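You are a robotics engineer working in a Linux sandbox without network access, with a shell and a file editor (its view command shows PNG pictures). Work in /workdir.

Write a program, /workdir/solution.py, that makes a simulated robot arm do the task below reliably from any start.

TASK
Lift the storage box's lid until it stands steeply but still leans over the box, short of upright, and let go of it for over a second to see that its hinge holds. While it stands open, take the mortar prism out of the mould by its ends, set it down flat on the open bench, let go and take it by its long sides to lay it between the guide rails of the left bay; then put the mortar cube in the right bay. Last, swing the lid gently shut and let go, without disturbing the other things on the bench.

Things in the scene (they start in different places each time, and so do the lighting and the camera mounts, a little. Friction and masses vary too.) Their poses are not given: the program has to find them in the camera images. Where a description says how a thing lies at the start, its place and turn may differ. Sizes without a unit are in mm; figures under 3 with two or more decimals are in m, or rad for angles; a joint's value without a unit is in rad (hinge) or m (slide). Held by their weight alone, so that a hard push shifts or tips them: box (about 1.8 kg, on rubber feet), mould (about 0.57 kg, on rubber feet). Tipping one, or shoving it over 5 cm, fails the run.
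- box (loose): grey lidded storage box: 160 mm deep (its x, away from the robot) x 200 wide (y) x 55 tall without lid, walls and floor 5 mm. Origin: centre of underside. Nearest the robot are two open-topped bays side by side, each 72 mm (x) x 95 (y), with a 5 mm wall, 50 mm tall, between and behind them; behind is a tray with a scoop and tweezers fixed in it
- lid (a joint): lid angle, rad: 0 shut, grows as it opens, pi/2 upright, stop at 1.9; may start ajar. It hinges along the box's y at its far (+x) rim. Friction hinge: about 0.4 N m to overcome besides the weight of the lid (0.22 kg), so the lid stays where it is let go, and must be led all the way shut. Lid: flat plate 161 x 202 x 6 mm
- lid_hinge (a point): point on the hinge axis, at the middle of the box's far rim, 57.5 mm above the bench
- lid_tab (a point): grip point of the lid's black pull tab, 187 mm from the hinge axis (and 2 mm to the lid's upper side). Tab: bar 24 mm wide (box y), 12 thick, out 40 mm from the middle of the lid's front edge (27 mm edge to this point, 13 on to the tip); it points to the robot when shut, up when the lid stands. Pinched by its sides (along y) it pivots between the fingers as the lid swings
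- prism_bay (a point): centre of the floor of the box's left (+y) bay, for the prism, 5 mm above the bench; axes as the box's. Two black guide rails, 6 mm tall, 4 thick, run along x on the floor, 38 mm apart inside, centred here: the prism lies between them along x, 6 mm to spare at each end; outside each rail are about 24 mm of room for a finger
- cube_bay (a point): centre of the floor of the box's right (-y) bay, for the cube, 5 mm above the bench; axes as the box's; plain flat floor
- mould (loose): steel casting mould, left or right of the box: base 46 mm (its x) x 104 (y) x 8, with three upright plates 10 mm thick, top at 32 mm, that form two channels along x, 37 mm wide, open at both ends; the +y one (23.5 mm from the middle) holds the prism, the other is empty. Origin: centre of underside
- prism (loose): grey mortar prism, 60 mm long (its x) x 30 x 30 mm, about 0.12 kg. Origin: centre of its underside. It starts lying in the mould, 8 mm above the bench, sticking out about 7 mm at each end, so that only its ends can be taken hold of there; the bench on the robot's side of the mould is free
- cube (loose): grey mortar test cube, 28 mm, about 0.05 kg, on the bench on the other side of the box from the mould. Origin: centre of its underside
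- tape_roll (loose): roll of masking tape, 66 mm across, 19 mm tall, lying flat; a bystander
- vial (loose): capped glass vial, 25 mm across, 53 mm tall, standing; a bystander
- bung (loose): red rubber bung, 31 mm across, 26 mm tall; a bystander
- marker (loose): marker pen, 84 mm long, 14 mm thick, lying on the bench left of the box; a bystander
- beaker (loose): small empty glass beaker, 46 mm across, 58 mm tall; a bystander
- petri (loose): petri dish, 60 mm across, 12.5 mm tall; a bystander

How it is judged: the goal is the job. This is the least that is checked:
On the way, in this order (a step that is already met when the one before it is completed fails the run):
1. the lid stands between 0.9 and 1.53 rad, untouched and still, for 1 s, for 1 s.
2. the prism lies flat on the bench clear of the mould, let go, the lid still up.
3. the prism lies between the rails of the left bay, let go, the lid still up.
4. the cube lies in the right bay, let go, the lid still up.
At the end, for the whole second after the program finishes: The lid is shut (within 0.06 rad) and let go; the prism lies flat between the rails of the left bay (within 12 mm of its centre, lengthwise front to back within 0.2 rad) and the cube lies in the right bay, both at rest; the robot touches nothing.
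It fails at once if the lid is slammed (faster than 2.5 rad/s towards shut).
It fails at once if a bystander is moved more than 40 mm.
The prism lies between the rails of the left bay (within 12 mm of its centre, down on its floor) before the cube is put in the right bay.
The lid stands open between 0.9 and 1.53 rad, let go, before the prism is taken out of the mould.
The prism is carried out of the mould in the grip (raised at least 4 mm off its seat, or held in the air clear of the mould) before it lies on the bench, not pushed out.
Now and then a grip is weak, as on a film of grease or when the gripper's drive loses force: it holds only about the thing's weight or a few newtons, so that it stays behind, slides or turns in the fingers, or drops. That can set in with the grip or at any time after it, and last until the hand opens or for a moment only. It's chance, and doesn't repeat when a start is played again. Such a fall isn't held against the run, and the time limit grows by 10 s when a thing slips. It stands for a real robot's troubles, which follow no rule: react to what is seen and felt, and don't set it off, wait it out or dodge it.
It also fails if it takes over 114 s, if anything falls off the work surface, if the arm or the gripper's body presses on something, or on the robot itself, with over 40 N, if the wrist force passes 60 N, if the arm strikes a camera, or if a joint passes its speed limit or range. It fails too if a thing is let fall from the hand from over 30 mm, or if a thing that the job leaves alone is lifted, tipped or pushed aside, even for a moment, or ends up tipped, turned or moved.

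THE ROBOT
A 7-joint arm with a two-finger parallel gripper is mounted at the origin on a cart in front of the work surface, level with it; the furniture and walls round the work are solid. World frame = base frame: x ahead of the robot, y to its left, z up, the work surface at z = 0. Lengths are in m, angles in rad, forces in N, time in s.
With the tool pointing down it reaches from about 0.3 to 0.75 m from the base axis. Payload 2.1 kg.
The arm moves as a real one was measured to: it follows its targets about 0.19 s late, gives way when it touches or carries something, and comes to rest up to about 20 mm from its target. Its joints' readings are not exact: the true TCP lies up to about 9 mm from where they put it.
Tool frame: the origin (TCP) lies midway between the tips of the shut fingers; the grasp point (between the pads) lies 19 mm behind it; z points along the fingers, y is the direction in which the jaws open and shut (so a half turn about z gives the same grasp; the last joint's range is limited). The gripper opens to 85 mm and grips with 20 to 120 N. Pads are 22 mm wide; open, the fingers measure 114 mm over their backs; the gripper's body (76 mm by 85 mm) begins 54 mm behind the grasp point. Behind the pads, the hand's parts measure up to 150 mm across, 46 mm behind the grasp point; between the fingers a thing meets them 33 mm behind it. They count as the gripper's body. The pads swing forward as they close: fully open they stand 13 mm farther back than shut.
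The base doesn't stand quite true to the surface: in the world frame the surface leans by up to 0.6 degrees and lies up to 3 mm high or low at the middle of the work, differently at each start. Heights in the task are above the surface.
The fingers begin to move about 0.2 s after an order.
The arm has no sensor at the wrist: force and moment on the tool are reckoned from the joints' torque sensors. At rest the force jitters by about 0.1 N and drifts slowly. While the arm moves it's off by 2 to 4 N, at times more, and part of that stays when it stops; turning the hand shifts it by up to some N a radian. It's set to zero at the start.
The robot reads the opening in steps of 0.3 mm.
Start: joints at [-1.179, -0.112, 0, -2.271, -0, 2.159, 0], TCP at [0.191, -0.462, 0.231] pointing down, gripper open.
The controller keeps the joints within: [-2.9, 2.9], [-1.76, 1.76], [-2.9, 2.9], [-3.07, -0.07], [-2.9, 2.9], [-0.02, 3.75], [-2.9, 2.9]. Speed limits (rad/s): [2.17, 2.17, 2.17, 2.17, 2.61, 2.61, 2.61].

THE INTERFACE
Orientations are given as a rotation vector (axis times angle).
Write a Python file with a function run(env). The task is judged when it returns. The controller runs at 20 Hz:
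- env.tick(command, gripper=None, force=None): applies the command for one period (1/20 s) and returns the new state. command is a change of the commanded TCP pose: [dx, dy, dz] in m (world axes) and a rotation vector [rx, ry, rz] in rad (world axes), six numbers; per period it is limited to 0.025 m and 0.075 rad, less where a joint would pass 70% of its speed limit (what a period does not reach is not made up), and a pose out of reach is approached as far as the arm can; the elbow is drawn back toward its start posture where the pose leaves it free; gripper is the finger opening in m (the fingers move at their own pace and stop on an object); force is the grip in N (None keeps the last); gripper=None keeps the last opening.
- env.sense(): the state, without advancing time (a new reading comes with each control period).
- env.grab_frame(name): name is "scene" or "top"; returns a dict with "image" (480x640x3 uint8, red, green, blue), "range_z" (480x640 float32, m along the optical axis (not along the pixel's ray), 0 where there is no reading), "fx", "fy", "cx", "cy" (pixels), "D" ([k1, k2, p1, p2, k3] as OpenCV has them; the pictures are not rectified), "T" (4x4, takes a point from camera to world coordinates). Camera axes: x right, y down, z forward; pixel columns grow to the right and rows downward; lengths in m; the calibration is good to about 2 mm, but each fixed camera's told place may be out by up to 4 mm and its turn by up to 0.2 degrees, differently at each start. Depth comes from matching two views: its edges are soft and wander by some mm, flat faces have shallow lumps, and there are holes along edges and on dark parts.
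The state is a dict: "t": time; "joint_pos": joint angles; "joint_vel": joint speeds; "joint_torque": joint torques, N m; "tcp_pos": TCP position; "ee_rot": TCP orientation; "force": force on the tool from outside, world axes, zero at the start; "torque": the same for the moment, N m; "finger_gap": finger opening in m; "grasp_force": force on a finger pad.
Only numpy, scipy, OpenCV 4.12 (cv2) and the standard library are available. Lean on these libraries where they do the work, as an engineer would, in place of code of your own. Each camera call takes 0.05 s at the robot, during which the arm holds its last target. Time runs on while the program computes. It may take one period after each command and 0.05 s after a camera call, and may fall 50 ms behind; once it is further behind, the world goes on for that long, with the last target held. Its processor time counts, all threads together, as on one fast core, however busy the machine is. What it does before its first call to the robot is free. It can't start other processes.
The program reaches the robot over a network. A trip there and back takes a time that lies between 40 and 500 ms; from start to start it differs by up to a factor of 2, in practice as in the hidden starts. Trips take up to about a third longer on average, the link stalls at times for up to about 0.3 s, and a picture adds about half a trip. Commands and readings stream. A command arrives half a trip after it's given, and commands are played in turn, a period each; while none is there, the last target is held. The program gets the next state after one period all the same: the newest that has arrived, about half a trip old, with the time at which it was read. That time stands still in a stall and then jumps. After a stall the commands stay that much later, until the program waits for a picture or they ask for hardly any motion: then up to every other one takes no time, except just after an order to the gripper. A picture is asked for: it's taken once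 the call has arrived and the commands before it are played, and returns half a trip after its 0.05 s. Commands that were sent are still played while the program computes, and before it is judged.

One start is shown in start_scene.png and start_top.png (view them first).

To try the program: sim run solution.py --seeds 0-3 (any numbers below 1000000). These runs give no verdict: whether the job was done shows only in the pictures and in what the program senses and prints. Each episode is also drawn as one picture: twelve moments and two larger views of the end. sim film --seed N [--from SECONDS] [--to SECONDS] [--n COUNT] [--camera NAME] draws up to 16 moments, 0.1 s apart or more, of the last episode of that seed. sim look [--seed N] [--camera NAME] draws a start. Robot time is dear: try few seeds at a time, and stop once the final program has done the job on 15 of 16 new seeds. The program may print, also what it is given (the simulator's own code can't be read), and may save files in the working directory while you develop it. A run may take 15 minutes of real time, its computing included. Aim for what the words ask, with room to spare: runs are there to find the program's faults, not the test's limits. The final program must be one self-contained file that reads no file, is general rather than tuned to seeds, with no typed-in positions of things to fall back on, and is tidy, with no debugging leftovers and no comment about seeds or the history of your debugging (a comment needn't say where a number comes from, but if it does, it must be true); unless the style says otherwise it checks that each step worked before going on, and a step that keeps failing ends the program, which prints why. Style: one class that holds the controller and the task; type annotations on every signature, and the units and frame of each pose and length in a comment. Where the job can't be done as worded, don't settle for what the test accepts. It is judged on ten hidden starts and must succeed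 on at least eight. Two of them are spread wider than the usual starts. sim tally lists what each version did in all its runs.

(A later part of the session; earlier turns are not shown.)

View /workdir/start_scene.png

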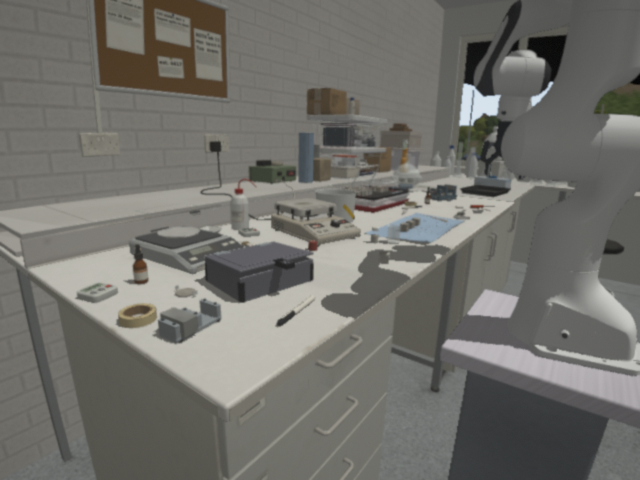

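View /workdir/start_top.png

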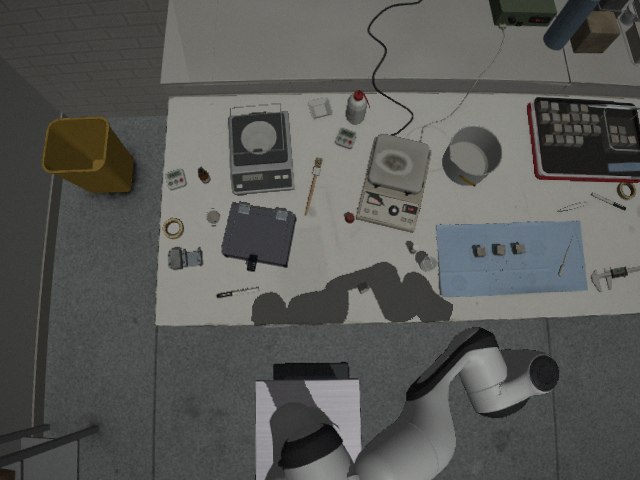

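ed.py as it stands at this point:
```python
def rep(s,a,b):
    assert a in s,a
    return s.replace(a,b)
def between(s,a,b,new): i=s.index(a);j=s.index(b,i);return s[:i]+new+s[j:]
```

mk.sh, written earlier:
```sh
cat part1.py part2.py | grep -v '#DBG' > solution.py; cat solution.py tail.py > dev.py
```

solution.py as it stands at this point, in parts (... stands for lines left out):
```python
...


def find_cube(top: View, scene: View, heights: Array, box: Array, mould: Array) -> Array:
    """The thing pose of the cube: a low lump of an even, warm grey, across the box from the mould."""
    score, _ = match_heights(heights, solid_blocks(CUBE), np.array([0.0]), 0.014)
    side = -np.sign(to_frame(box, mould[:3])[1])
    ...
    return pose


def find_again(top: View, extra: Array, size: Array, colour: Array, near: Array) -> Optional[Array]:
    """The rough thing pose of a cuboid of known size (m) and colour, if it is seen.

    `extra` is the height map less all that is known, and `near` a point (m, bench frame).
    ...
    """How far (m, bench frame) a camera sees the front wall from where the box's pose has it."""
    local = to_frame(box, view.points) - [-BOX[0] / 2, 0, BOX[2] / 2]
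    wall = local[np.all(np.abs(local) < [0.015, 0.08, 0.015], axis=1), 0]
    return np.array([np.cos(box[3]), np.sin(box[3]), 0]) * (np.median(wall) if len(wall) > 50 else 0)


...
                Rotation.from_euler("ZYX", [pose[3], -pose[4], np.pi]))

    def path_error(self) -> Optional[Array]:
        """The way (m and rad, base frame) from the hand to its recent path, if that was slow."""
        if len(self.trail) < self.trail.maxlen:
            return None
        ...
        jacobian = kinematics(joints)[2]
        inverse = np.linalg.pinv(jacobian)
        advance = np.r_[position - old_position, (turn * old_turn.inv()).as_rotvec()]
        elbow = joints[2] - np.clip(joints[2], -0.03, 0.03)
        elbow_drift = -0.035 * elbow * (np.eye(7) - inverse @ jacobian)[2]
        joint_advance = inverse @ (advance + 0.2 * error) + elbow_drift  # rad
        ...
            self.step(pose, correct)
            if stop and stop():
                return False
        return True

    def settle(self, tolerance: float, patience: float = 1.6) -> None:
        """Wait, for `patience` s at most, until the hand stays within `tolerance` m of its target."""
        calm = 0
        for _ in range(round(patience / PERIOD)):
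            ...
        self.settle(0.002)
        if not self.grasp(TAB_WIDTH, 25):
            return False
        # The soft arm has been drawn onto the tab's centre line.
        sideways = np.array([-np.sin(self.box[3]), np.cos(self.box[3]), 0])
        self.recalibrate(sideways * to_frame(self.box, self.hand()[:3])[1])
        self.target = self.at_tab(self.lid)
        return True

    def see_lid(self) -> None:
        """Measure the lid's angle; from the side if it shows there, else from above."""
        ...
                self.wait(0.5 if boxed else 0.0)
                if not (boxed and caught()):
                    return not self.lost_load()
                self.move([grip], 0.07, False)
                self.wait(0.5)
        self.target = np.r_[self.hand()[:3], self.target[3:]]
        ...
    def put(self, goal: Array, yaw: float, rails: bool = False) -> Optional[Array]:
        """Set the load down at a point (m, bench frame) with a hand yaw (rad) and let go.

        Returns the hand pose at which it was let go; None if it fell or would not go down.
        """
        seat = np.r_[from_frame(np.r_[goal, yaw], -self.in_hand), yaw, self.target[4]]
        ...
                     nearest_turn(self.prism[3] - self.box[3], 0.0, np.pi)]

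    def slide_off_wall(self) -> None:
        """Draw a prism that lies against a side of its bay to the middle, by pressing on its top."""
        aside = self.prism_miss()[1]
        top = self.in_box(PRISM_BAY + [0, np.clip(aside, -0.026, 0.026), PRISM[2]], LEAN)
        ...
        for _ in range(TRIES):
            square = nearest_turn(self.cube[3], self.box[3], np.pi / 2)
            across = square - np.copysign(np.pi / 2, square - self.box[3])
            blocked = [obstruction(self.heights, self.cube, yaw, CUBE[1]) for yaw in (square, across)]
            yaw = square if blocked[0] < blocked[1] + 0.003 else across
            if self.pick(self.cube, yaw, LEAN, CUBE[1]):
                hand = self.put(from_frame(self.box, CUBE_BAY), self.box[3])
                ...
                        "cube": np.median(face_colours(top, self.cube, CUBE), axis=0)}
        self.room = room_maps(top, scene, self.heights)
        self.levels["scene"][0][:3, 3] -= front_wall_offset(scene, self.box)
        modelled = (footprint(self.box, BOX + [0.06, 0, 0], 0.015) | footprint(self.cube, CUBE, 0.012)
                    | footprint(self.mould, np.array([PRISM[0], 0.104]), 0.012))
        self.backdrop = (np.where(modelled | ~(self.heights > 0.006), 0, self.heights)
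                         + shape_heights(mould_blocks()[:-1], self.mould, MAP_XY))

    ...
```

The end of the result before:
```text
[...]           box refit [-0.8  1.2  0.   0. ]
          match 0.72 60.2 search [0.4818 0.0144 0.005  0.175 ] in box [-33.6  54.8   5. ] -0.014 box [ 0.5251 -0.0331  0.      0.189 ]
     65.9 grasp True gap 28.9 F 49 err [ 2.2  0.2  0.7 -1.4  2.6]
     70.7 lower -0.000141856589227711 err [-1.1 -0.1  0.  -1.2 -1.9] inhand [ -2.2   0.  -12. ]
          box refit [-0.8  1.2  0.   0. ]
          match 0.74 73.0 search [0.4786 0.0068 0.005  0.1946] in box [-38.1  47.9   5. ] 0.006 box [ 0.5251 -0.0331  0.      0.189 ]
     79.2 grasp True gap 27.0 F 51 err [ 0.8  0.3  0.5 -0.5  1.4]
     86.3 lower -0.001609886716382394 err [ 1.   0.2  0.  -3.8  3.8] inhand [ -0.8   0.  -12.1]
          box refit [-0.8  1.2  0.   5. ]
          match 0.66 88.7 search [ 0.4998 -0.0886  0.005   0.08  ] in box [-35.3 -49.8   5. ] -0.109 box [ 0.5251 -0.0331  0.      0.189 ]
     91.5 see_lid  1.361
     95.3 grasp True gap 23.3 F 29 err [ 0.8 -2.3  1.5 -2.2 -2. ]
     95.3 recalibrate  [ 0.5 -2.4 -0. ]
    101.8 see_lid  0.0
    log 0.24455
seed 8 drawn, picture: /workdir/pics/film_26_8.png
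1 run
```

```bash
cd /workdir; python - <<'E'
from ed import *
s=open('part2.py').read()
s=between(s,"        # The soft arm has been drawn","        return True\n\n    def see_lid",'''        # The soft arm has been drawn onto the tab's centre line; a low tab is near the bays.
        if self.lid < 0.6:
            sideways = np.array([-np.sin(self.box[3]), np.cos(self.box[3]), 0])
            self.recalibrate(sideways * to_frame(self.box, self.hand()[:3])[1])
            self.target = self.at_tab(self.lid)
''')
s=rep(s,"until the hand stays within `tolerance` m of its target.","until the hand is steadily within `tolerance` m.")
s=rep(s,"Draw a prism that lies against a side of its bay to the middle, by pressing on its top.","Press on a prism that lies against a side of its bay, and draw it to the middle.")
s=rep(s,"    return np.array([np.cos(box[3]), np.sin(box[3]), 0]) * (np.median(wall) if len(wall) > 50 else 0)","    offset = np.median(wall) if len(wall) > 50 else 0.0\n    return offset * np.array([np.cos(box[3]), np.sin(box[3]), 0])")
s=rep(s,"CUBE[1]) for yaw in (square, across)]","CUBE[1])\n                       for yaw in (square, across)]")
s=rep(s,"                self.move([grip], 0.07, False)","                # The box is coming up with it.\n                self.move([grip], 0.07, False)")
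s=rep(s,"        elbow = joints[2]","        # The controller draws the elbow back by itself, which also sets joints sliding.\n        elbow = joints[2]")
s=rep(s,'to its recent path, if that was slow.','to its recent path; None at speed.')
s=rep(s,'''0.015) | footprint(self.cube, CUBE, 0.012)
''','''0.015)
                    | footprint(self.cube, CUBE, 0.012)
''')
s=rep(s,'''        Returns the hand pose at which it was let go;''','''        If it lands on a wall or a rail, it is tried a little to either side.
        Returns the hand pose at which it was let go;''')
open('part2.py','w').write(s)
s=open('part1.py').read()
s=rep(s,"The thing pose of the cube: a low lump of an even, warm grey, across the box from the mould.","The cube's thing pose: a low lump of an even, warm grey, across the box from the mould.")
s=rep(s,"colour: Array, near: Array) -> Optional","colour: Array,\n               near: Array) -> Optional")
open('part1.py','w').write(s)
E
sh mk.sh; awk 'length>100{print FILENAME": "FNR}' solution.py; wc -l solution.py; sed -n '/^class/,$p' solution.py
```

```bash
cd /workdir; sleep 2; sim run dev.py --seeds 100-103 | tee o1.txt | cut -c1-150
```

```text
1016 solution.py
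class BoxPacker:
    """The arm's controller and the task."""

    def __init__(self, env: Any) -> None:
        self.env = env
        self.readings = deque([env.sense()], maxlen=6)  # the latest distinct states
        self.sent = kinematics(START_JOINTS)[:2]  # commanded position (m) and turn, base frame
        self.trims = deque([np.zeros(6)], maxlen=12)  # latest corrections: m, rad, base frame
        self.drag = np.zeros(7)  # the way each joint was last led, -1 to 1
        self.trail = deque(maxlen=20)  # the latest targets: hand poses
        self.levels = {}  # camera name: (4x4 world to bench frame, depth scale)
        self.to_base = np.eye(4)  # bench frame to base frame, m
        self.target = np.r_[self.sent[0], START_JOINTS[0], 0.0]  # hand pose
        self.held_width = 0.0  # m; 0 while the hand should be empty
        self.in_hand = np.zeros(3)  # m: the load's origin from the TCP, axes turned by the yaw
        self.last_held = np.zeros(3)  # m, bench frame: where the hand last had its load
        self.box = self.mould = self.prism = self.cube = np.zeros(4)  # thing poses
        self.lid = 0.0  # rad
        self.colours = {}  # "prism" and "cube": the top face's red, green and blue
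        self.heights = np.zeros(MAP_SHAPE)  # m: the latest height map
        self.backdrop = np.zeros(MAP_SHAPE)  # m: the height map without box, prism and cube
        self.room = np.zeros((3, *MAP_SHAPE))  # m, see room_maps

    # ------------------------------------------------------------------------------- sensing

    def hand(self) -> Array:
        """The hand pose as last read."""
        state = self.readings[-1]
        position = (state["tcp_pos"] - self.to_base[:3, 3]) @ self.to_base[:3, :3]
        yaw, pitch, _ = Rotation.from_rotvec(state["ee_rot"]).as_euler("ZYX")
        return np.r_[position, yaw, -pitch]

    def force(self) -> Array:
        """The force on the tool (N, base frame), averaged over the latest readings."""
        return np.mean([state["force"] for state in self.readings], axis=0)

    def lost_load(self) -> bool:
        """Whether the fingers have closed where they should be holding something."""
        return self.readings[-1]["finger_gap"] < min(self.held_width, 0.014)

    def look(self, camera: str, count: int = 1) -> View:
        """Take `count` pictures with a camera."""
        frames = [self.env.grab_frame(camera) for _ in range(count)]
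        if camera not in self.levels:
            self.levels[camera] = find_level(make_view(frames))
        return make_view(frames, self.levels[camera])

    def recalibrate(self, excess: Array) -> None:
        """Take note that the hand's position reads too high by `excess` (m, bench frame)."""
        self.to_base[:3, 3] += self.to_base[:3, :3] @ excess
        self.target = self.target - np.r_[excess, 0, 0]
        self.trail.clear()

    # -------------------------------------------------------------------------------- motion

    def in_base(self, pose: Array) -> tuple[Array, Rotation]:
        """Position (m) and orientation in the base frame for a hand pose."""
        return (self.to_base[:3, :3] @ pose[:3] + self.to_base[:3, 3],
                Rotation.from_euler("ZYX", [pose[3], -pose[4], np.pi]))

    def path_error(self) -> Optional[Array]:
        """The way (m and rad, base frame) from the hand to its recent path; None at speed."""
        if len(self.trail) < self.trail.maxlen:
            return None
        weights = np.array([1, 1, 1, 0.1, 0.1])  # a radian counts as 0.1 m
        path = ndimage.zoom(np.array(self.trail)[:-5], (12, 1), order=1, mode="nearest")
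        state = self.readings[-1]
        if np.abs(state["joint_vel"][[1, 3, 5, 6]]).max() > 0.3:
            return None
        nearest = path[np.argmin(np.linalg.norm((path - self.hand()) * weights, axis=1))]
        position, turn = self.in_base(nearest)
        return np.r_[position - state["tcp_pos"],
                     (turn * Rotation.from_rotvec(state["ee_rot"]).inv()).as_rotvec()]

    def step(self, pose: Array, correct: bool = True, **gripper: float) -> None:
        """Aim at a hand pose for one period.

        The arm acts as a soft spring with sticky joints, so the command leads the target by the
        stretch that overcomes the friction. If `correct`, the remaining error is trimmed away.
        """
        (old_position, old_turn), (position, turn) = self.in_base(self.target), self.in_base(pose)
        self.target = np.array(pose)
        self.trail.append(self.target)
        error = self.path_error() if correct else None
        # Corrections that are still on their way are not made a second time.
        error = np.zeros(6) if error is None else error - (self.trims[-1] - self.trims[0])
        limit = np.repeat([0.012, 0.05], 3)  # m, rad
        error = np.clip(error, -limit / 3, limit / 3)
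        self.trims.append(np.clip(self.trims[-1] + 0.07 * error, -limit, limit))

        joints = self.readings[-1]["joint_pos"]
        jacobian = kinematics(joints)[2]
        inverse = np.linalg.pinv(jacobian)
        advance = np.r_[position - old_position, (turn * old_turn.inv()).as_rotvec()]
        # The controller draws the elbow back by itself, which also sets joints sliding.
        elbow = joints[2] - np.clip(joints[2], -0.03, 0.03)
        elbow_drift = -0.035 * elbow * (np.eye(7) - inverse @ jacobian)[2]
        joint_advance = inverse @ (advance + 0.2 * error) + elbow_drift  # rad
        self.drag = np.clip(self.drag + np.clip(joint_advance / 0.003, -0.5, 0.5), -1, 1)
        spring = JOINT_SPRING + jacobian.T @ TOOL_SPRING @ jacobian
        torque = 0.7 * JOINT_FRICTION * self.drag + JOINT_BIAS  # N m
        lead = self.trims[-1] + jacobian @ np.linalg.solve(spring, torque)

        shift = position + lead[:3] - self.sent[0]
        twist = (Rotation.from_rotvec(lead[3:]) * turn * self.sent[1].inv()).as_rotvec()
        command = np.r_[shift, twist]
        command /= max(1.0, np.linalg.norm(shift) / 0.0245, np.linalg.norm(twist) / 0.073,
                       np.abs(inverse @ command).max() / 0.066)
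        self.sent = self.sent[0] + command[:3], Rotation.from_rotvec(command[3:]) * self.sent[1]
        state = self.env.tick(command, **gripper)
        if state["t"] > self.readings[-1]["t"]:
            self.readings.append(state)
        if self.held_width and not self.lost_load():
            self.last_held = self.hand()[:3]

    def wait(self, seconds: float, correct: bool = False) -> None:
        """Hold the target."""
        for _ in range(round(seconds / PERIOD)):
            self.step(self.target, correct)

    def move(self, poses: Sequence[Array], speed: float, correct: bool = True,
             stop: Optional[Callable[[], bool]] = None) -> bool:
        """Pass smoothly through hand poses at `speed` m/s; False if `stop` cut that short."""
        poses = np.vstack([self.target, *poses])
        legs = np.diff(poses, axis=0)
        times = np.cumsum(np.r_[0, np.hypot(np.linalg.norm(legs[:, :3], axis=1) / speed,
                                            np.linalg.norm(legs[:, 3:], axis=1) / TURN_RATE)])
        ticks = np.arange(-2 * PERIOD, times[-1] + 4 * PERIOD, PERIOD)
        path = np.transpose([np.interp(ticks, times, values) for values in poses.T])
        for pose in ndimage.uniform_filter1d(path, 7, axis=0, mode="nearest"):
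            self.step(pose, correct)
            if stop and stop():
                return False
        return True

    def settle(self, tolerance: float, patience: float = 1.6) -> None:
        """Wait, for `patience` s at most, until the hand is steadily within `tolerance` m."""
        calm = 0
        for _ in range(round(patience / PERIOD)):
            miss = self.hand() - self.target
            near = np.linalg.norm(miss[:3] * [1, 1, 0.5]) < tolerance and abs(miss[3]) < 0.03
            calm = calm + 1 if near else 0
            if calm == 3 or self.lost_load():
                return
            self.step(self.target)

    def pushed(self, limit: float) -> Callable[[], bool]:
        """A test for the force having changed by over `limit` N from what it is now."""
        resting = self.force()
        return lambda: bool(np.linalg.norm(self.readings[-1]["force"] - resting) > limit)

    def touch(self, direction: Array, distance: float, speed: float) -> Optional[Array]:
        """Feel along a unit direction (bench frame) for up to `distance` m at `speed` m/s.

        Returns the hand pose at which something stopped the hand, or None.
        """
        start, forces = self.target, [self.force() @ direction]
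        for tick in range(round((distance / speed + 0.6) / PERIOD)):
            self.step(start + np.r_[direction, 0, 0] * min(speed * PERIOD * (tick + 1), distance))
            old, new = self.readings[-3], self.readings[-1]
            pace = (new["tcp_pos"] - old["tcp_pos"]) @ direction / (new["t"] - old["t"])
            forces.append(new["force"] @ direction)
            resistance = np.percentile(forces[-30:], 75) - forces[-1]
            if resistance > 8 or (resistance > 2.5 and pace < 0.3 * speed and tick > 8):
                contact = self.hand()
                self.target = self.target + np.r_[direction, 0, 0] * (
                    (contact - self.target)[:3] @ direction)
                self.trail.clear()
                return contact
            if self.lost_load():
                break
        return None

    def travel(self, goal: Array) -> bool:
        """Go to a hand pose by way of the box's front; False if the load fell on the way."""
        start = np.r_[self.target[:2], max(self.target[2], TRAVEL_Z), self.target[3:]]
        ends = to_frame(self.box, [start[:3], goal[:3]])
        lane = np.clip(ends, [-np.inf, -0.22, 0], [FRONT_LANE, 0.22, np.inf])
        if self.held_width and ends[0, 1] * ends[1, 1] < 0 and not self.is_in_box(start):
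            lane[:, 0] = np.minimum(lane[:, 0], BYPASS_LANE)
        elif ends[:, 0].max() < PRISM_BAY[0] + 0.01 or min(ends[:, 1] * np.sign(ends[0, 1])) > 0.2:
            lane = ends
        route = from_frame(self.box, [ends[0], *lane, ends[1]])
        share = np.cumsum(np.r_[0, np.linalg.norm(np.diff(route, axis=0), axis=1) + 1e-6])
        turns = start[3:] + np.outer(share / share[-1], goal[3:] - start[3:])
        return self.move(np.c_[route, turns], CARRY if self.held_width else FAST,
                         stop=self.lost_load)

    def rise(self, height: float = TRAVEL_Z) -> bool:
        """Go straight up to `height` m above the bench; False if the load was lost."""
        goal = np.r_[self.target[:2], max(height, self.target[2]), self.target[3:]]
        return self.move([goal], BRISK, stop=self.lost_load)

    def stand_aside(self, point: Array, aside: float) -> None:
        """Clear the top camera's view of a point (m, bench frame): go `aside` rad to its left."""
        bearing = min(np.arctan2(point[1], point[0]) + aside, 1.45)
        yaw = np.clip(self.target[3], bearing - 1.8, bearing + 1.8)
        self.travel(np.array([0.42 * np.cos(bearing), 0.42 * np.sin(bearing),
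                              max(self.target[2], 0.12), yaw, self.target[4]]))

    def open_to(self, opening: float) -> None:
        """Order the fingers to an opening (m) without waiting for them."""
        self.held_width = 0.0
        self.step(self.target, False, gripper=opening)

    def release(self, opening: float) -> None:
        """Open the fingers to `opening` m and wait until they are there."""
        self.open_to(opening)
        for _ in range(40):
            if self.readings[-1]["finger_gap"] > opening - 0.004:
                return
            self.step(self.target, False)

    def grasp(self, width: float, force: float) -> bool:
        """Close with `force` N; True if something `width` m wide is then held firmly."""
        self.step(self.target, False, gripper=0.0, force=force)
        for _ in range(45):
            gap, earlier = self.readings[-1]["finger_gap"], self.readings[-4]["finger_gap"]
            firm = self.readings[-1]["grasp_force"] > 0.4 * force
            if gap < width - 0.007 or (firm and earlier - gap < 0.0007):
                break
            self.step(self.target, gap > width + 0.01)
        self.held_width = width if firm and -0.004 < gap - width < 0.0025 else 0.0
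        self.last_held = self.hand()[:3]
        return self.held_width > 0

    # ----------------------------------------------------------------------------------- lid

    def in_box(self, point: Array, lean: float = 0.0) -> Array:
        """The hand pose at a point (m, box frame), square to the box, with a lean in rad."""
        return np.r_[from_frame(self.box, point), self.box[3], lean]

    def at_tab(self, angle: float, back: float = 0.0) -> Array:
        """The hand pose that pinches the tab at a lid angle (rad), or `back` m in front of it."""
        return self.in_box(lid_point(angle, TAB_GRIP, 0.002) - [back, 0, TAB_DEPTH])

    def calibrate(self) -> None:
        """Touch the bench and the tab's tip, to tie the arm's readings to the camera's."""
        tip = lid_point(self.lid, TAB_TIP, -0.004)  # m, box frame
        spot = free_spot(self.room, (0.04, 0.10, 0.03), from_frame(self.box, tip))
        above = np.r_[spot + [0, 0, TRAVEL_Z], self.box[3], 0]
        self.open_to(0.0)
        self.move([above + [0, 0, 0.02, 0, 0], above - [0, 0, TRAVEL_Z - 0.02, 0, 0]], FAST)
        self.settle(0.004)
        contact = self.touch(DOWN, 0.04, CREEP)
        if contact is None:
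            raise RuntimeError("the bench was not felt where it is seen")
        self.recalibrate(np.array([0, 0, contact[2]]))

        forward = np.array([np.cos(self.box[3]), np.sin(self.box[3]), 0])
        expected = self.in_box(tip - [FINGER_REACH, 0, 0.012])
        before = expected - np.r_[0.018 * forward, 0, 0]
        self.move([np.r_[above[:2], before[2], above[3:]], before - np.r_[0.01 * forward, 0, 0],
                   before], 0.25)
        self.settle(0.003)
        contact = self.touch(forward, 0.036, 0.014)
        if contact is None:
            raise RuntimeError("the lid's tab was not felt where it is seen")
        self.recalibrate(forward * ((contact - expected)[:3] @ forward))
        self.open_to(0.06)
        self.move([expected - np.r_[0.006 * forward, 0, 0]], BRISK, False)
        self.release(0.06)

    def pinch_tab(self) -> bool:
        """Come at the tab from the front and pinch it by its sides."""
        if not self.move([self.at_tab(self.lid)], 0.1, stop=self.pushed(12)):
            return False
        self.settle(0.002)
        if not self.grasp(TAB_WIDTH, 25):
            return False
        # The soft arm has been drawn onto the tab's centre line; a low tab is near the bays.
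        if self.lid < 0.6:
            sideways = np.array([-np.sin(self.box[3]), np.cos(self.box[3]), 0])
            self.recalibrate(sideways * to_frame(self.box, self.hand()[:3])[1])
< truncated lines 276-295 >
..._tab(angle) for angle in np.linspace(self.lid, end, 30)]
                strained = self.pushed(18)
                led = self.move(arc, 0.1, False, lambda: self.lost_load() or strained())
                self.wait(0.6)
                if led and not goal:
                    self.touch(DOWN, 0.016, 0.012)
            self.target = np.r_[self.hand()[:3], self.target[3:]]
            self.release(0.06)
            self.move([self.in_box(to_frame(self.box, self.target[:3]) + [-0.06, 0, 0.015])],
                      BRISK, False)
            self.wait(0.8)
            self.see_lid()
            if abs(self.lid - goal) < tolerance:
                return
            self.face_tab()
        raise RuntimeError(f"the lid stands at {self.lid:.2f} rad and not at {goal:.2f}")

    def face_tab(self) -> None:
        """Bring the open hand in front of the tab."""
        self.open_to(0.06)
        goal = self.at_tab(self.lid, TAB_STANDOFF)
        ends = to_frame(self.box, [self.target[:3], goal[:3]])
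        self.move([self.in_box([ends[:, 0].min(), ends[0, 1], ends[:, 2].max()]), goal], FAST)
        self.settle(0.01)

    # ------------------------------------------------------------------------ prism and cube

    def is_in_box(self, point: Array) -> bool:
        """Whether a point (m, bench frame) is within the box's outline."""
        return bool(np.all(np.abs(to_frame(self.box, point[:3])[:2]) < BOX[:2] / 2))

    def pick(self, thing: Array, yaw: float, lean: float, width: float) -> bool:
        """Lift the thing at a thing pose, `width` m across the jaws, with a yaw and lean in rad."""
        grip = np.r_[thing[:2], thing[2] + TIP_HEIGHT - tip_setback(width), yaw, lean]
        boxed = self.is_in_box(thing)
        hover = grip + [0, 0, 0.05 if boxed else 0.032, 0, 0]
        opening = min(width + (0.018 if boxed else 0.03), 0.085)
        self.last_held = thing[:3]
        self.open_to(opening)
        if np.linalg.norm(self.target[:2] - grip[:2]) > 0.02:
            self.travel(np.r_[grip[:2], max(TRAVEL_Z, hover[2]), grip[3:]])
        self.move([hover], BRISK)
        self.settle(0.003)
        if self.move([grip], 0.06, stop=self.pushed(7)):
            self.settle(0.002, 1.0)
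            if self.grasp(width, 50):
                self.in_hand = to_frame(self.hand()[:4], thing[:3]) * [1, 0, 1]
                caught = self.pushed(11)
                self.move([grip + [0, 0, 0.027, 0, 0]], 0.07, stop=self.lost_load)
                self.wait(0.5 if boxed else 0.0)
                if not (boxed and caught()):
                    return not self.lost_load()
                # The box is coming up with it.
                self.move([grip], 0.07, False)
                self.wait(0.5)
        self.target = np.r_[self.hand()[:3], self.target[3:]]
        self.release(opening)
        return False

    def lower(self, seat: Array, tolerance: float) -> float:
        """Lower the load to a hand pose, kept to `tolerance` m; how far above it (m) it landed."""
        landed = self.pushed(8)
        if self.move([seat + [0, 0, 0.012, 0, 0]], 0.07, stop=lambda: landed() or self.lost_load()):
            self.settle(tolerance, 1.2)
            if self.hand()[2] < seat[2] + 0.018:
                self.touch(DOWN, 0.024, CREEP)
        self.target = np.r_[self.target[:2], self.hand()[2], self.target[3:]]
        return self.target[2] - seat[2]

    def put(self, goal: Array, yaw: float, rails: bool = False) -> Optional[Array]:
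        """Set the load down at a point (m, bench frame) with a hand yaw (rad) and let go.

        If it lands on a wall or a rail, it is tried a little to either side.
        Returns the hand pose at which it was let go; None if it fell or would not go down.
        """
        seat = np.r_[from_frame(np.r_[goal, yaw], -self.in_hand), yaw, self.target[4]]
        boxed, tolerance = self.is_in_box(goal), 0.0015 if rails else 0.004
        if np.linalg.norm((seat - self.target)[:4] * [1, 1, 0, 0.05]) < 0.018:
            self.move([np.r_[seat[:2], self.target[2], seat[3:]]], 0.07)
        elif self.rise() and self.travel(np.r_[seat[:2], TRAVEL_Z, seat[3:]]):
            self.move([seat + [0, 0, 0.062 if boxed else 0.035, 0, 0]], BRISK)
        if rails:
            self.settle(0.002)
        if self.lost_load():
            return None
        excess = self.lower(seat, tolerance)
        on_wall, on_rail = boxed and excess > 0.03, rails and 0.004 < excess < 0.009
        if on_wall or on_rail:
            nudge = np.array([0.007, 0, 0] if on_wall else [0, 0.005, 0])  # m, hand's axes
            for sign in (1, -1, 0):
                if not self.rise(self.target[2] + 0.008):
                    break
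                shifted = np.r_[from_frame(seat[:4], sign * nudge), seat[3:]]
                self.move([np.r_[shifted[:2], self.target[2:]]], BRISK)
                excess = self.lower(shifted, tolerance)
                if excess < (0.03 if on_wall else 0.004):
                    break
        if self.lost_load() or (boxed and excess > 0.03):
            return None
        hand = self.hand()
        self.release(self.held_width + (0.012 if boxed else 0.02))
        return hand

    def search(self, name: str) -> Array:
        """Draw the arm aside and look for the "prism" or "cube" last handled; its thing pose."""
        near = self.last_held
        self.held_width = 0.0
        self.trims.extend([np.zeros(6)] * self.trims.maxlen)
        self.rise()
        for aside in (0.6, 0.85):  # rad about the base axis
            self.stand_aside(near, aside)
            pose = self.locate(name, self.look("top", 2), near)
            if pose is not None:
                return pose
        raise RuntimeError(f"the {name} is not to be seen any more")

    def locate(self, name: str, top: View, near: Array) -> Optional[Array]:
        """The thing pose of the "prism" or "cube" near a point (m, bench frame), if it is seen."""
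        size, other, other_size = ((PRISM, self.cube, CUBE) if name == "prism"
                                   else (CUBE, self.prism, PRISM))
        self.heights = height_map(top)
        if self.is_in_box(near):
            box = fit_edges(top, box_blocks(self.lid), self.box, 0.012, 0.1)
            if np.linalg.norm((box - self.box) * [1, 1, 0, 0.1]) > 0.004:
                self.box = box

        open_box = [*wall_blocks(), ((0, 0, 0.0025), (*BOX[:2], 0.005), 0.0)]
        extra = self.heights - self.backdrop - np.maximum(
            shape_heights(open_box, self.box, MAP_XY),
            shape_heights(solid_blocks(other_size), other, MAP_XY))
        # The lid leaves no room for the hand over the tray, so nothing is looked for there.
        hinge = np.r_[from_frame(self.box, HINGE), self.box[3]]
        extra[footprint(hinge, BOX + [0, 0.12, 0], 0.0)] = 0
        pose = find_again(top, extra, size, self.colours[name], near)
        if pose is None:
            return None
        if self.is_in_box(pose):
            pose[2] = PRISM_BAY[2]
        elif np.all(np.abs(to_frame(self.mould, pose[:3])[:2]) < [0.025, 0.052]):
            pose[2] = PRISM_SEAT[2]
        underside = np.nanmedian(self.heights[footprint(pose, size, -0.008)]) - size[2]
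        if underside > pose[2] + 0.011:
            pose[2] = underside
        return fit_edges(top, solid_blocks(size), pose, 0.006, 0.25 if name == "prism" else 0.8)

    def lay_on_bench(self, yaw: float) -> Optional[Array]:
        """Set the load down on free bench nearby, with a hand yaw (rad); as `put`."""
        near = self.target[:3] - [0.1, 0, 0]
        return self.put(free_spot(self.room, (0.06, 0.085, 0.05), near), yaw)

    def unmould_prism(self) -> None:
        """Take the prism by its ends and lay it flat on the open bench."""
        for _ in range(TRIES):
            # Of the two like grips, this one turns the wrist's knob away from the lid.
            outward = self.box[3] + np.copysign(np.pi / 2, to_frame(self.box, self.prism[:3])[1])
            bearing = np.arctan2(self.prism[1], self.prism[0])
            yaw = nearest_turn(self.prism[3] + np.pi / 2, (outward + bearing) / 2, np.pi)
            hand = self.lay_on_bench(outward) if self.pick(self.prism, yaw, 0.0, PRISM[0]) else None
            if hand is not None:
                self.prism = np.r_[from_frame(hand, self.in_hand)[:2], 0.0, hand[3] - np.pi / 2]
                self.rise(0.045)
                return
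            self.prism = self.search("prism")
            if self.prism[2] == 0 and self.sides_are_free():
                if np.any(np.abs(to_frame(self.mould, self.prism[:3])[:2]) > [0.08, 0.11]):
                    return
                # It fell right beside the mould, where its ends may be out of reach.
                yaw = nearest_turn(self.prism[3], bearing, np.pi)
                if self.pick(self.prism, yaw, LEAN, PRISM[1]):
                    hand = self.lay_on_bench(self.box[3])
                if hand is not None:
                    self.prism = np.r_[from_frame(hand, self.in_hand)[:2], 0.0, hand[3]]
                    return
                self.prism = self.search("prism")
        raise RuntimeError("the prism could not be taken by its ends and laid on the bench")

    def sides_are_free(self) -> bool:
        """Whether the fingers can get at the prism's long sides as well as at its ends."""
        sides = obstruction(self.heights, self.prism, self.prism[3], PRISM[1])
        ends = obstruction(self.heights, self.prism, self.prism[3] + np.pi / 2, PRISM[0])
        return self.prism[2] != PRISM_SEAT[2] and sides < ends + 0.004

    def prism_miss(self) -> Array:
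        """How far the prism is from its place between the rails: x, y, z (m, box frame), yaw."""
        return np.r_[to_frame(self.box, self.prism[:3]) - PRISM_BAY,
                     nearest_turn(self.prism[3] - self.box[3], 0.0, np.pi)]

    def slide_off_wall(self) -> None:
        """Press on a prism that lies against a side of its bay, and draw it to the middle."""
        aside = self.prism_miss()[1]
        top = self.in_box(PRISM_BAY + [0, np.clip(aside, -0.026, 0.026), PRISM[2]], LEAN)
        self.open_to(0.0)
        self.travel(np.r_[top[:2], TRAVEL_Z, top[3:]])
        self.move([top + [0, 0, 0.025, 0, 0]], BRISK)
        self.settle(0.003)
        contact = self.touch(DOWN, 0.03, CREEP)
        if contact is not None and contact[2] < top[2] + 0.012:
            self.move([self.target - [0, 0, 0.005, 0, 0]], BRISK, False)
            end = PRISM_BAY + [0, -0.012 * np.sign(aside), PRISM[2] - 0.002]
            self.move([self.in_box(end, LEAN)], 0.04, False, self.pushed(14))
            self.wait(0.3)
        self.last_held = self.prism[:3]
        self.prism = self.search("prism")

    def stow_prism(self) -> None:
        """Take the prism by its long sides, lay it between the rails and see that it is there."""
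        for _ in range(TRIES):
            miss = np.abs(self.prism_miss())
            if miss[1] > 0.013 and np.all(miss < [0.015, 0.04, 0.02, 0.3]):
                self.slide_off_wall()
            yaw = nearest_turn(self.prism[3], np.arctan2(self.prism[1], self.prism[0]) / 2, np.pi)
            felt_floor = False
            if self.pick(self.prism, yaw, LEAN, PRISM[1]):
                hand = self.put(from_frame(self.box, PRISM_BAY), self.box[3], rails=True)
                if hand is not None:
                    felt_floor = abs(hand[2] + self.in_hand[2] - PRISM_BAY[2]) < 0.004
                elif not self.lost_load():
                    self.rise()
                    self.lay_on_bench(self.box[3])
            self.prism = self.search("prism")
            # From above, a prism tilted on a rail looks much like one that lies between them.
            if felt_floor and np.all(np.abs(self.prism_miss()) < [0.012, 0.008, 0.02, 0.17]):
                return
            if not self.is_in_box(self.prism) and not self.sides_are_free():
                self.unmould_prism()
        raise RuntimeError("the prism could not be laid between the rails")

    def stow_cube(self) -> None:
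        """Put the cube in the right bay and see that it is there."""
        for _ in range(TRIES):
            square = nearest_turn(self.cube[3], self.box[3], np.pi / 2)
            across = square - np.copysign(np.pi / 2, square - self.box[3])
            blocked = [obstruction(self.heights, self.cube, yaw, CUBE[1])
                       for yaw in (square, across)]
            yaw = square if blocked[0] < blocked[1] + 0.003 else across
            if self.pick(self.cube, yaw, LEAN, CUBE[1]):
                hand = self.put(from_frame(self.box, CUBE_BAY), self.box[3])
                if hand is None and not self.lost_load():
                    self.rise()
                    self.lay_on_bench(self.box[3])
            self.cube = self.search("cube")
            if np.all(np.abs(to_frame(self.box, self.cube[:3]) - CUBE_BAY) < [0.028, 0.04, 0.005]):
                return
        raise RuntimeError("the cube could not be put in the right bay")

    # ------------------------------------------------------------------------------- the job

    def survey(self) -> None:
        """Find the things on the bench."""
        top, scene = self.look("top", 3), self.look("scene")
        self.to_base = np.linalg.inv(self.levels["top"][0])
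        self.target = self.hand()
        self.heights = height_map(top)
        self.box, self.lid = find_box(top, scene, self.heights)
        self.mould = find_mould(top, self.heights, self.box)
        self.prism = np.r_[from_frame(self.mould, PRISM_SEAT), self.mould[3]]
        self.cube = find_cube(top, scene, self.heights, self.box, self.mould)
        self.colours = {"prism": np.median(face_colours(top, self.prism, PRISM), axis=0),
                        "cube": np.median(face_colours(top, self.cube, CUBE), axis=0)}
        self.room = room_maps(top, scene, self.heights)
        self.levels["scene"][0][:3, 3] -= front_wall_offset(scene, self.box)
        modelled = (footprint(self.box, BOX + [0.06, 0, 0], 0.015)
                    | footprint(self.cube, CUBE, 0.012)
                    | footprint(self.mould, np.array([PRISM[0], 0.104]), 0.012))
        self.backdrop = (np.where(modelled | ~(self.heights > 0.006), 0, self.heights)
                         + shape_heights(mould_blocks()[:-1], self.mould, MAP_XY))

    def pack(self) -> None:
        """Do the whole job."""
        self.survey()
        self.calibrate()
        self.swing_lid(LID_OPEN, 0.12)
        self.unmould_prism()
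        self.stow_prism()
        self.stow_cube()
        self.face_tab()
        self.see_lid()
        if np.linalg.norm((self.at_tab(self.lid, TAB_STANDOFF) - self.target)[:3]) > 0.015:
            self.face_tab()
        self.swing_lid(0.0, 0.035)


def run(env: Any) -> None:
    """Do the job, or say why it was given up."""
    try:
        BoxPacker(env).pack()
    except RuntimeError as reason:
        print(f"Stopped: {reason}")
```

```text
seed 100: ran (82.25 s, 2.26 s of it while the program computed)
  peaks (forces smoothed over 0.04 s; joint_speed as a share of its limit): {'wrist_N': 18.68, 'joint_speed': 0.7}
  printed:
          match 0.93      match 0.92  0.0 survey  box [ 0.5704  0.054   0.     -0.186 ] lid 0.126 mould [0.5333 0.3369 0.     0.24  ] cube [ 0.4494 -0
      7.2 recalibrate  [0.  0.  3.1]
     10.6 recalibrate  [ 3.7 -0.7  0. ]
     13.3 grasp True gap 23.6 F 27 err [ 0.7  5.7  0.4 12.6  1.6]
     13.3 recalibrate  [1.1 5.6 0. ]
     18.8 see_lid  1.358
     25.7 grasp True gap 59.3 F 54 err [ 1.5 -0.1  1.6  0.  -0.3]
     30.9 lower -0.0007815288582654614 err [-0.  -0.3  0.   0.5 -1.1] inhand [ 0.5  0.  -8.1]
     37.1 grasp True gap 28.9 F 50 err [ 1.1  1.8  0.9 -0.1  1.4]
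     44.6 lower 0.004677103939554068 err [ 1.8 -0.7  0.  -0.   1.9] inhand [ -0.8  -0.  -12.3]
     47.2 lower -0.0012090354915391746 err [-1.3 -0.3  0.  -0.3  2.5] inhand [ -0.8  -0.  -12.3]
          box refit [-0.8  0.8  0.  10. ]
          match 0.70 49.8 search [0.5378 0.1152 0.005  2.947 ] in box [-43.4  54.1   5. ] 3.133 box [ 0.5704  0.054   0.     -0.186 ]
     58.2 grasp True gap 26.7 F 50 err [ 4.  -0.7  4.9 -2.1  4.1]
     64.5 lower 0.0009324403588988651 err [ 0.3 -0.5  0.   3.3  3.9] inhand [ -4.1   0.  -16.5]
          box refit [-0.8  0.8  0.  10. ]
          match 0.60 66.8 search [0.5256 0.0174 0.005  1.3737] in box [-37.3 -44.3   5. ] 1.560 box [ 0.5704  0.054   0.     -0.186 ]
     69.9 see_lid  1.356
     73.4 grasp True gap 23.3 F 27 err [-1.9 -1.2  1.7  1.8 -2. ]
     80.3 see_lid  0.001
    log 0.24087
seed 101: ran (85.1 s, 2.48 s of it while the program computed)
  peaks (forces smoothed over 0.04 s; joint_speed as a share of its limit): {'wrist_N': 20.35, 'joint_speed': 0.7}
  printed:
          match 0.94      match 0.94  0.0 survey  box [ 0.584   0.0403  0.     -0.12  ] lid 0.099 mould [ 0.4605 -0.2484  0.     -0.1   ] cube [ 0.429
      7.2 recalibrate  [0. 0. 2.]
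     10.9 recalibrate  [ 2.4 -0.3  0. ]
     14.5 grasp True gap 23.3 F 29 err [-0.2  0.8 -1.4  2.1  1.1]
     14.5 recalibrate  [0.1 0.8 0. ]
     20.1 see_lid  1.323
     25.6 grasp True gap 58.7 F 55 err [ 2.1 -0.   1.6  1.5  0.7]
     30.9 lower -0.0012659433995573146 err [-0.1 -0.2  0.  -6.1  2.3] inhand [ 0.2 -0.  -8.1]
     36.9 grasp True gap 28.9 F 51 err [ 2.5 -0.5  2.3 -8.6  6.1]
          match 0.67 39.4 search [ 0.3824 -0.1758  0.     -0.0875] in box [-174.3 -238.6    0. ] 0.032 box [ 0.584   0.0403  0.     -0.12  ]
     44.8 grasp True gap 28.9 F 51 err [ 2.9 -0.6  1.5 -3.2  4.6]
     52.6 lower 0.0014932243107240208 err [ 0.1 -0.3  0.   3.4  4.1] inhand [ -3.    0.  -12.9]
          box refit [-0.4  0.4  0.  -5. ]
          match 0.71 55.1 search [ 0.5544  0.0932  0.005  -0.15  ] in box [-35.7  49.    5. ] -0.030 box [ 0.584   0.0403  0.     -0.12  ]
     60.7 grasp True gap 27.0 F 51 err [ 1.2  1.2  1.3 -3.4  1.3]
     67.7 lower -0.0011762390640241462 err [ 0.8  0.1  0.  -0.9  2.3] inhand [ -1.1  -0.  -12.9]
          box refit [-0.4  0.4  0.  -5. ]
          match 0.69 70.3 search [ 0.542  -0.0024  0.005  -0.08  ] in box [-36.6 -47.4   5. ] 0.040 box [ 0.584   0.0403  0.     -0.12  ]
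     73.5 see_lid  1.325
     76.2 grasp True gap 23.3 F 31 err [-0.5 -3.7 -1.3 -2.4 -2.8]
     83.3 see_lid  0.0
    log 0.23140
seed 102: ran (79.41 s, 2.19 s of it while the program computed)
  peaks (forces smoothed over 0.04 s; joint_speed as a share of its limit): {'wrist_N': 22.61, 'joint_speed': 0.68}
  printed:
          match 0.97      match 0.93  0.0 survey  box [ 0.5549  0.0515  0.     -0.078 ] lid 0.025 mould [ 0.5014 -0.2367  0.      0.02  ] cube [ 0.417
      7.5 recalibrate  [0.  0.  1.4]
     11.4 recalibrate  [-1.6  0.1 -0. ]
     14.9 grasp True gap 23.3 F 28 err [-0.1 -1.7 -1.2  0.2 -0.2]
     14.9 recalibrate  [-0.1 -1.7 -0. ]
     20.6 see_lid  1.328
     27.1 grasp True gap 59.3 F 54 err [ 1.5 -0.4  0.9 -0.7  0.9]
     32.4 lower -0.0009090171505022381 err [-0.5 -0.   0.  -3.   1.3] inhand [-0.5 -0.  -7.4]
     38.5 grasp True gap 28.9 F 50 err [ 0.5 -0.1  1.  -2.9  0.2]
     47.1 lower 0.0001644899318667438 err [  0.5   0.1   0.  -10.5   2.1] inhand [ -0.5   0.  -12.3]
          box refit [ -0.4   0.8   0.  -10. ]
          match 0.61 49.7 search [0.5218 0.1046 0.005  3.0345] in box [-37.1  50.3   5. ] 3.113 box [ 0.5549  0.0515  0.     -0.078 ]
     56.0 grasp True gap 27.3 F 40 err [ 2.8  0.7  1.3 -0.4  5.4]
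     62.2 lower 0.00231605376428487 err [-0.5  0.   0.  -3.4 -1.3] inhand [ -2.2  -0.  -12.9]
          box refit [ -0.4   0.8   0.  -10. ]
          match 0.39 64.7 search [ 0.5172  0.0066  0.005  -0.04  ] in box [-34.1 -47.7   5. ] 0.038 box [ 0.5549  0.0515  0.     -0.078 ]
     67.8 see_lid  1.333
     70.7 grasp True gap 23.3 F 29 err [ 0.5 -4.5  0.9  0.1 -1.9]
     77.5 see_lid  0.0
    log 0.26920
seed 103: ran (85.68 s, 2.38 s of it while the program computed)
  peaks (forces smoothed over 0.04 s; joint_speed as a share of its limit): {'wrist_N': 25.59, 'joint_speed': 0.71}
  printed:
          match 0.93      match 0.94  0.0 survey  box [ 0.54    0.0656  0.     -0.126 ] lid 0.178 mould [0.4736 0.3619 0.     0.16  ] cube [ 0.4611 -0
      8.6 recalibrate  [0.  0.  0.4]
     13.6 recalibrate  [ 4.8 -0.6  0. ]
     16.8 grasp True gap 23.3 F 28 err [-0.3 -3.9 -0.7  2.8 -3.6]
     16.8 recalibrate  [-0.5 -3.9 -0. ]
     22.4 see_lid  1.338
     30.1 grasp True gap 59.0 F 55 err [0.8 0.7 0.8 0.4 0.7]
     35.5 lower -0.0009694271897071676 err [0.6 0.9 0.  1.1 1.9] inhand [-0.6  0.  -7.3]
     41.7 grasp True gap 28.9 F 51 err [ 1.7  0.9  1.4 -0.5  2.3]
     49.7 lower 0.0007696388372337402 err [-0.1 -0.3  0.  -0.2  1.6] inhand [ -1.6  -0.  -12.8]
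          box refit [  0.4   3.2   0.  -10. ]
          match 0.69 52.4 search [0.4994 0.1232 0.005  3.022 ] in box [-47.5  52.    5. ] 3.148 box [ 0.54    0.0656  0.     -0.126 ]
     60.4 grasp True gap 26.7 F 50 err [ 1.9 -0.7  1.7  6.1  0.9]
     66.5 lower 0.0001831327865405158 err [ 1.3 -0.5  0.   3.2  5.7] inhand [ -1.3   0.  -13.3]
          box refit [  0.4   3.2   0.  -10. ]
          match 0.65 69.2 search [ 0.4994  0.0248  0.005  -0.16  ] in box [-35.2 -45.6   5. ] -0.034 box [ 0.54    0.0656  0.     -0.126 ]
     72.7 see_lid  1.334
     76.3 grasp True gap 23.3 F 30 err [-0.7 -3.5  1.1 -1.8 -1.6]
     83.6 see_lid  0.006
    log 0.24411
seed 100 drawn, picture: /workdir/pics/film_30_100.png
seed 101 drawn, picture: /workdir/pics/film_30_101.png
seed 102 drawn, picture: /workdir/pics/film_30_102.png
seed 103 drawn, picture: /workdir/pics/film_30_103.png
4 run
```

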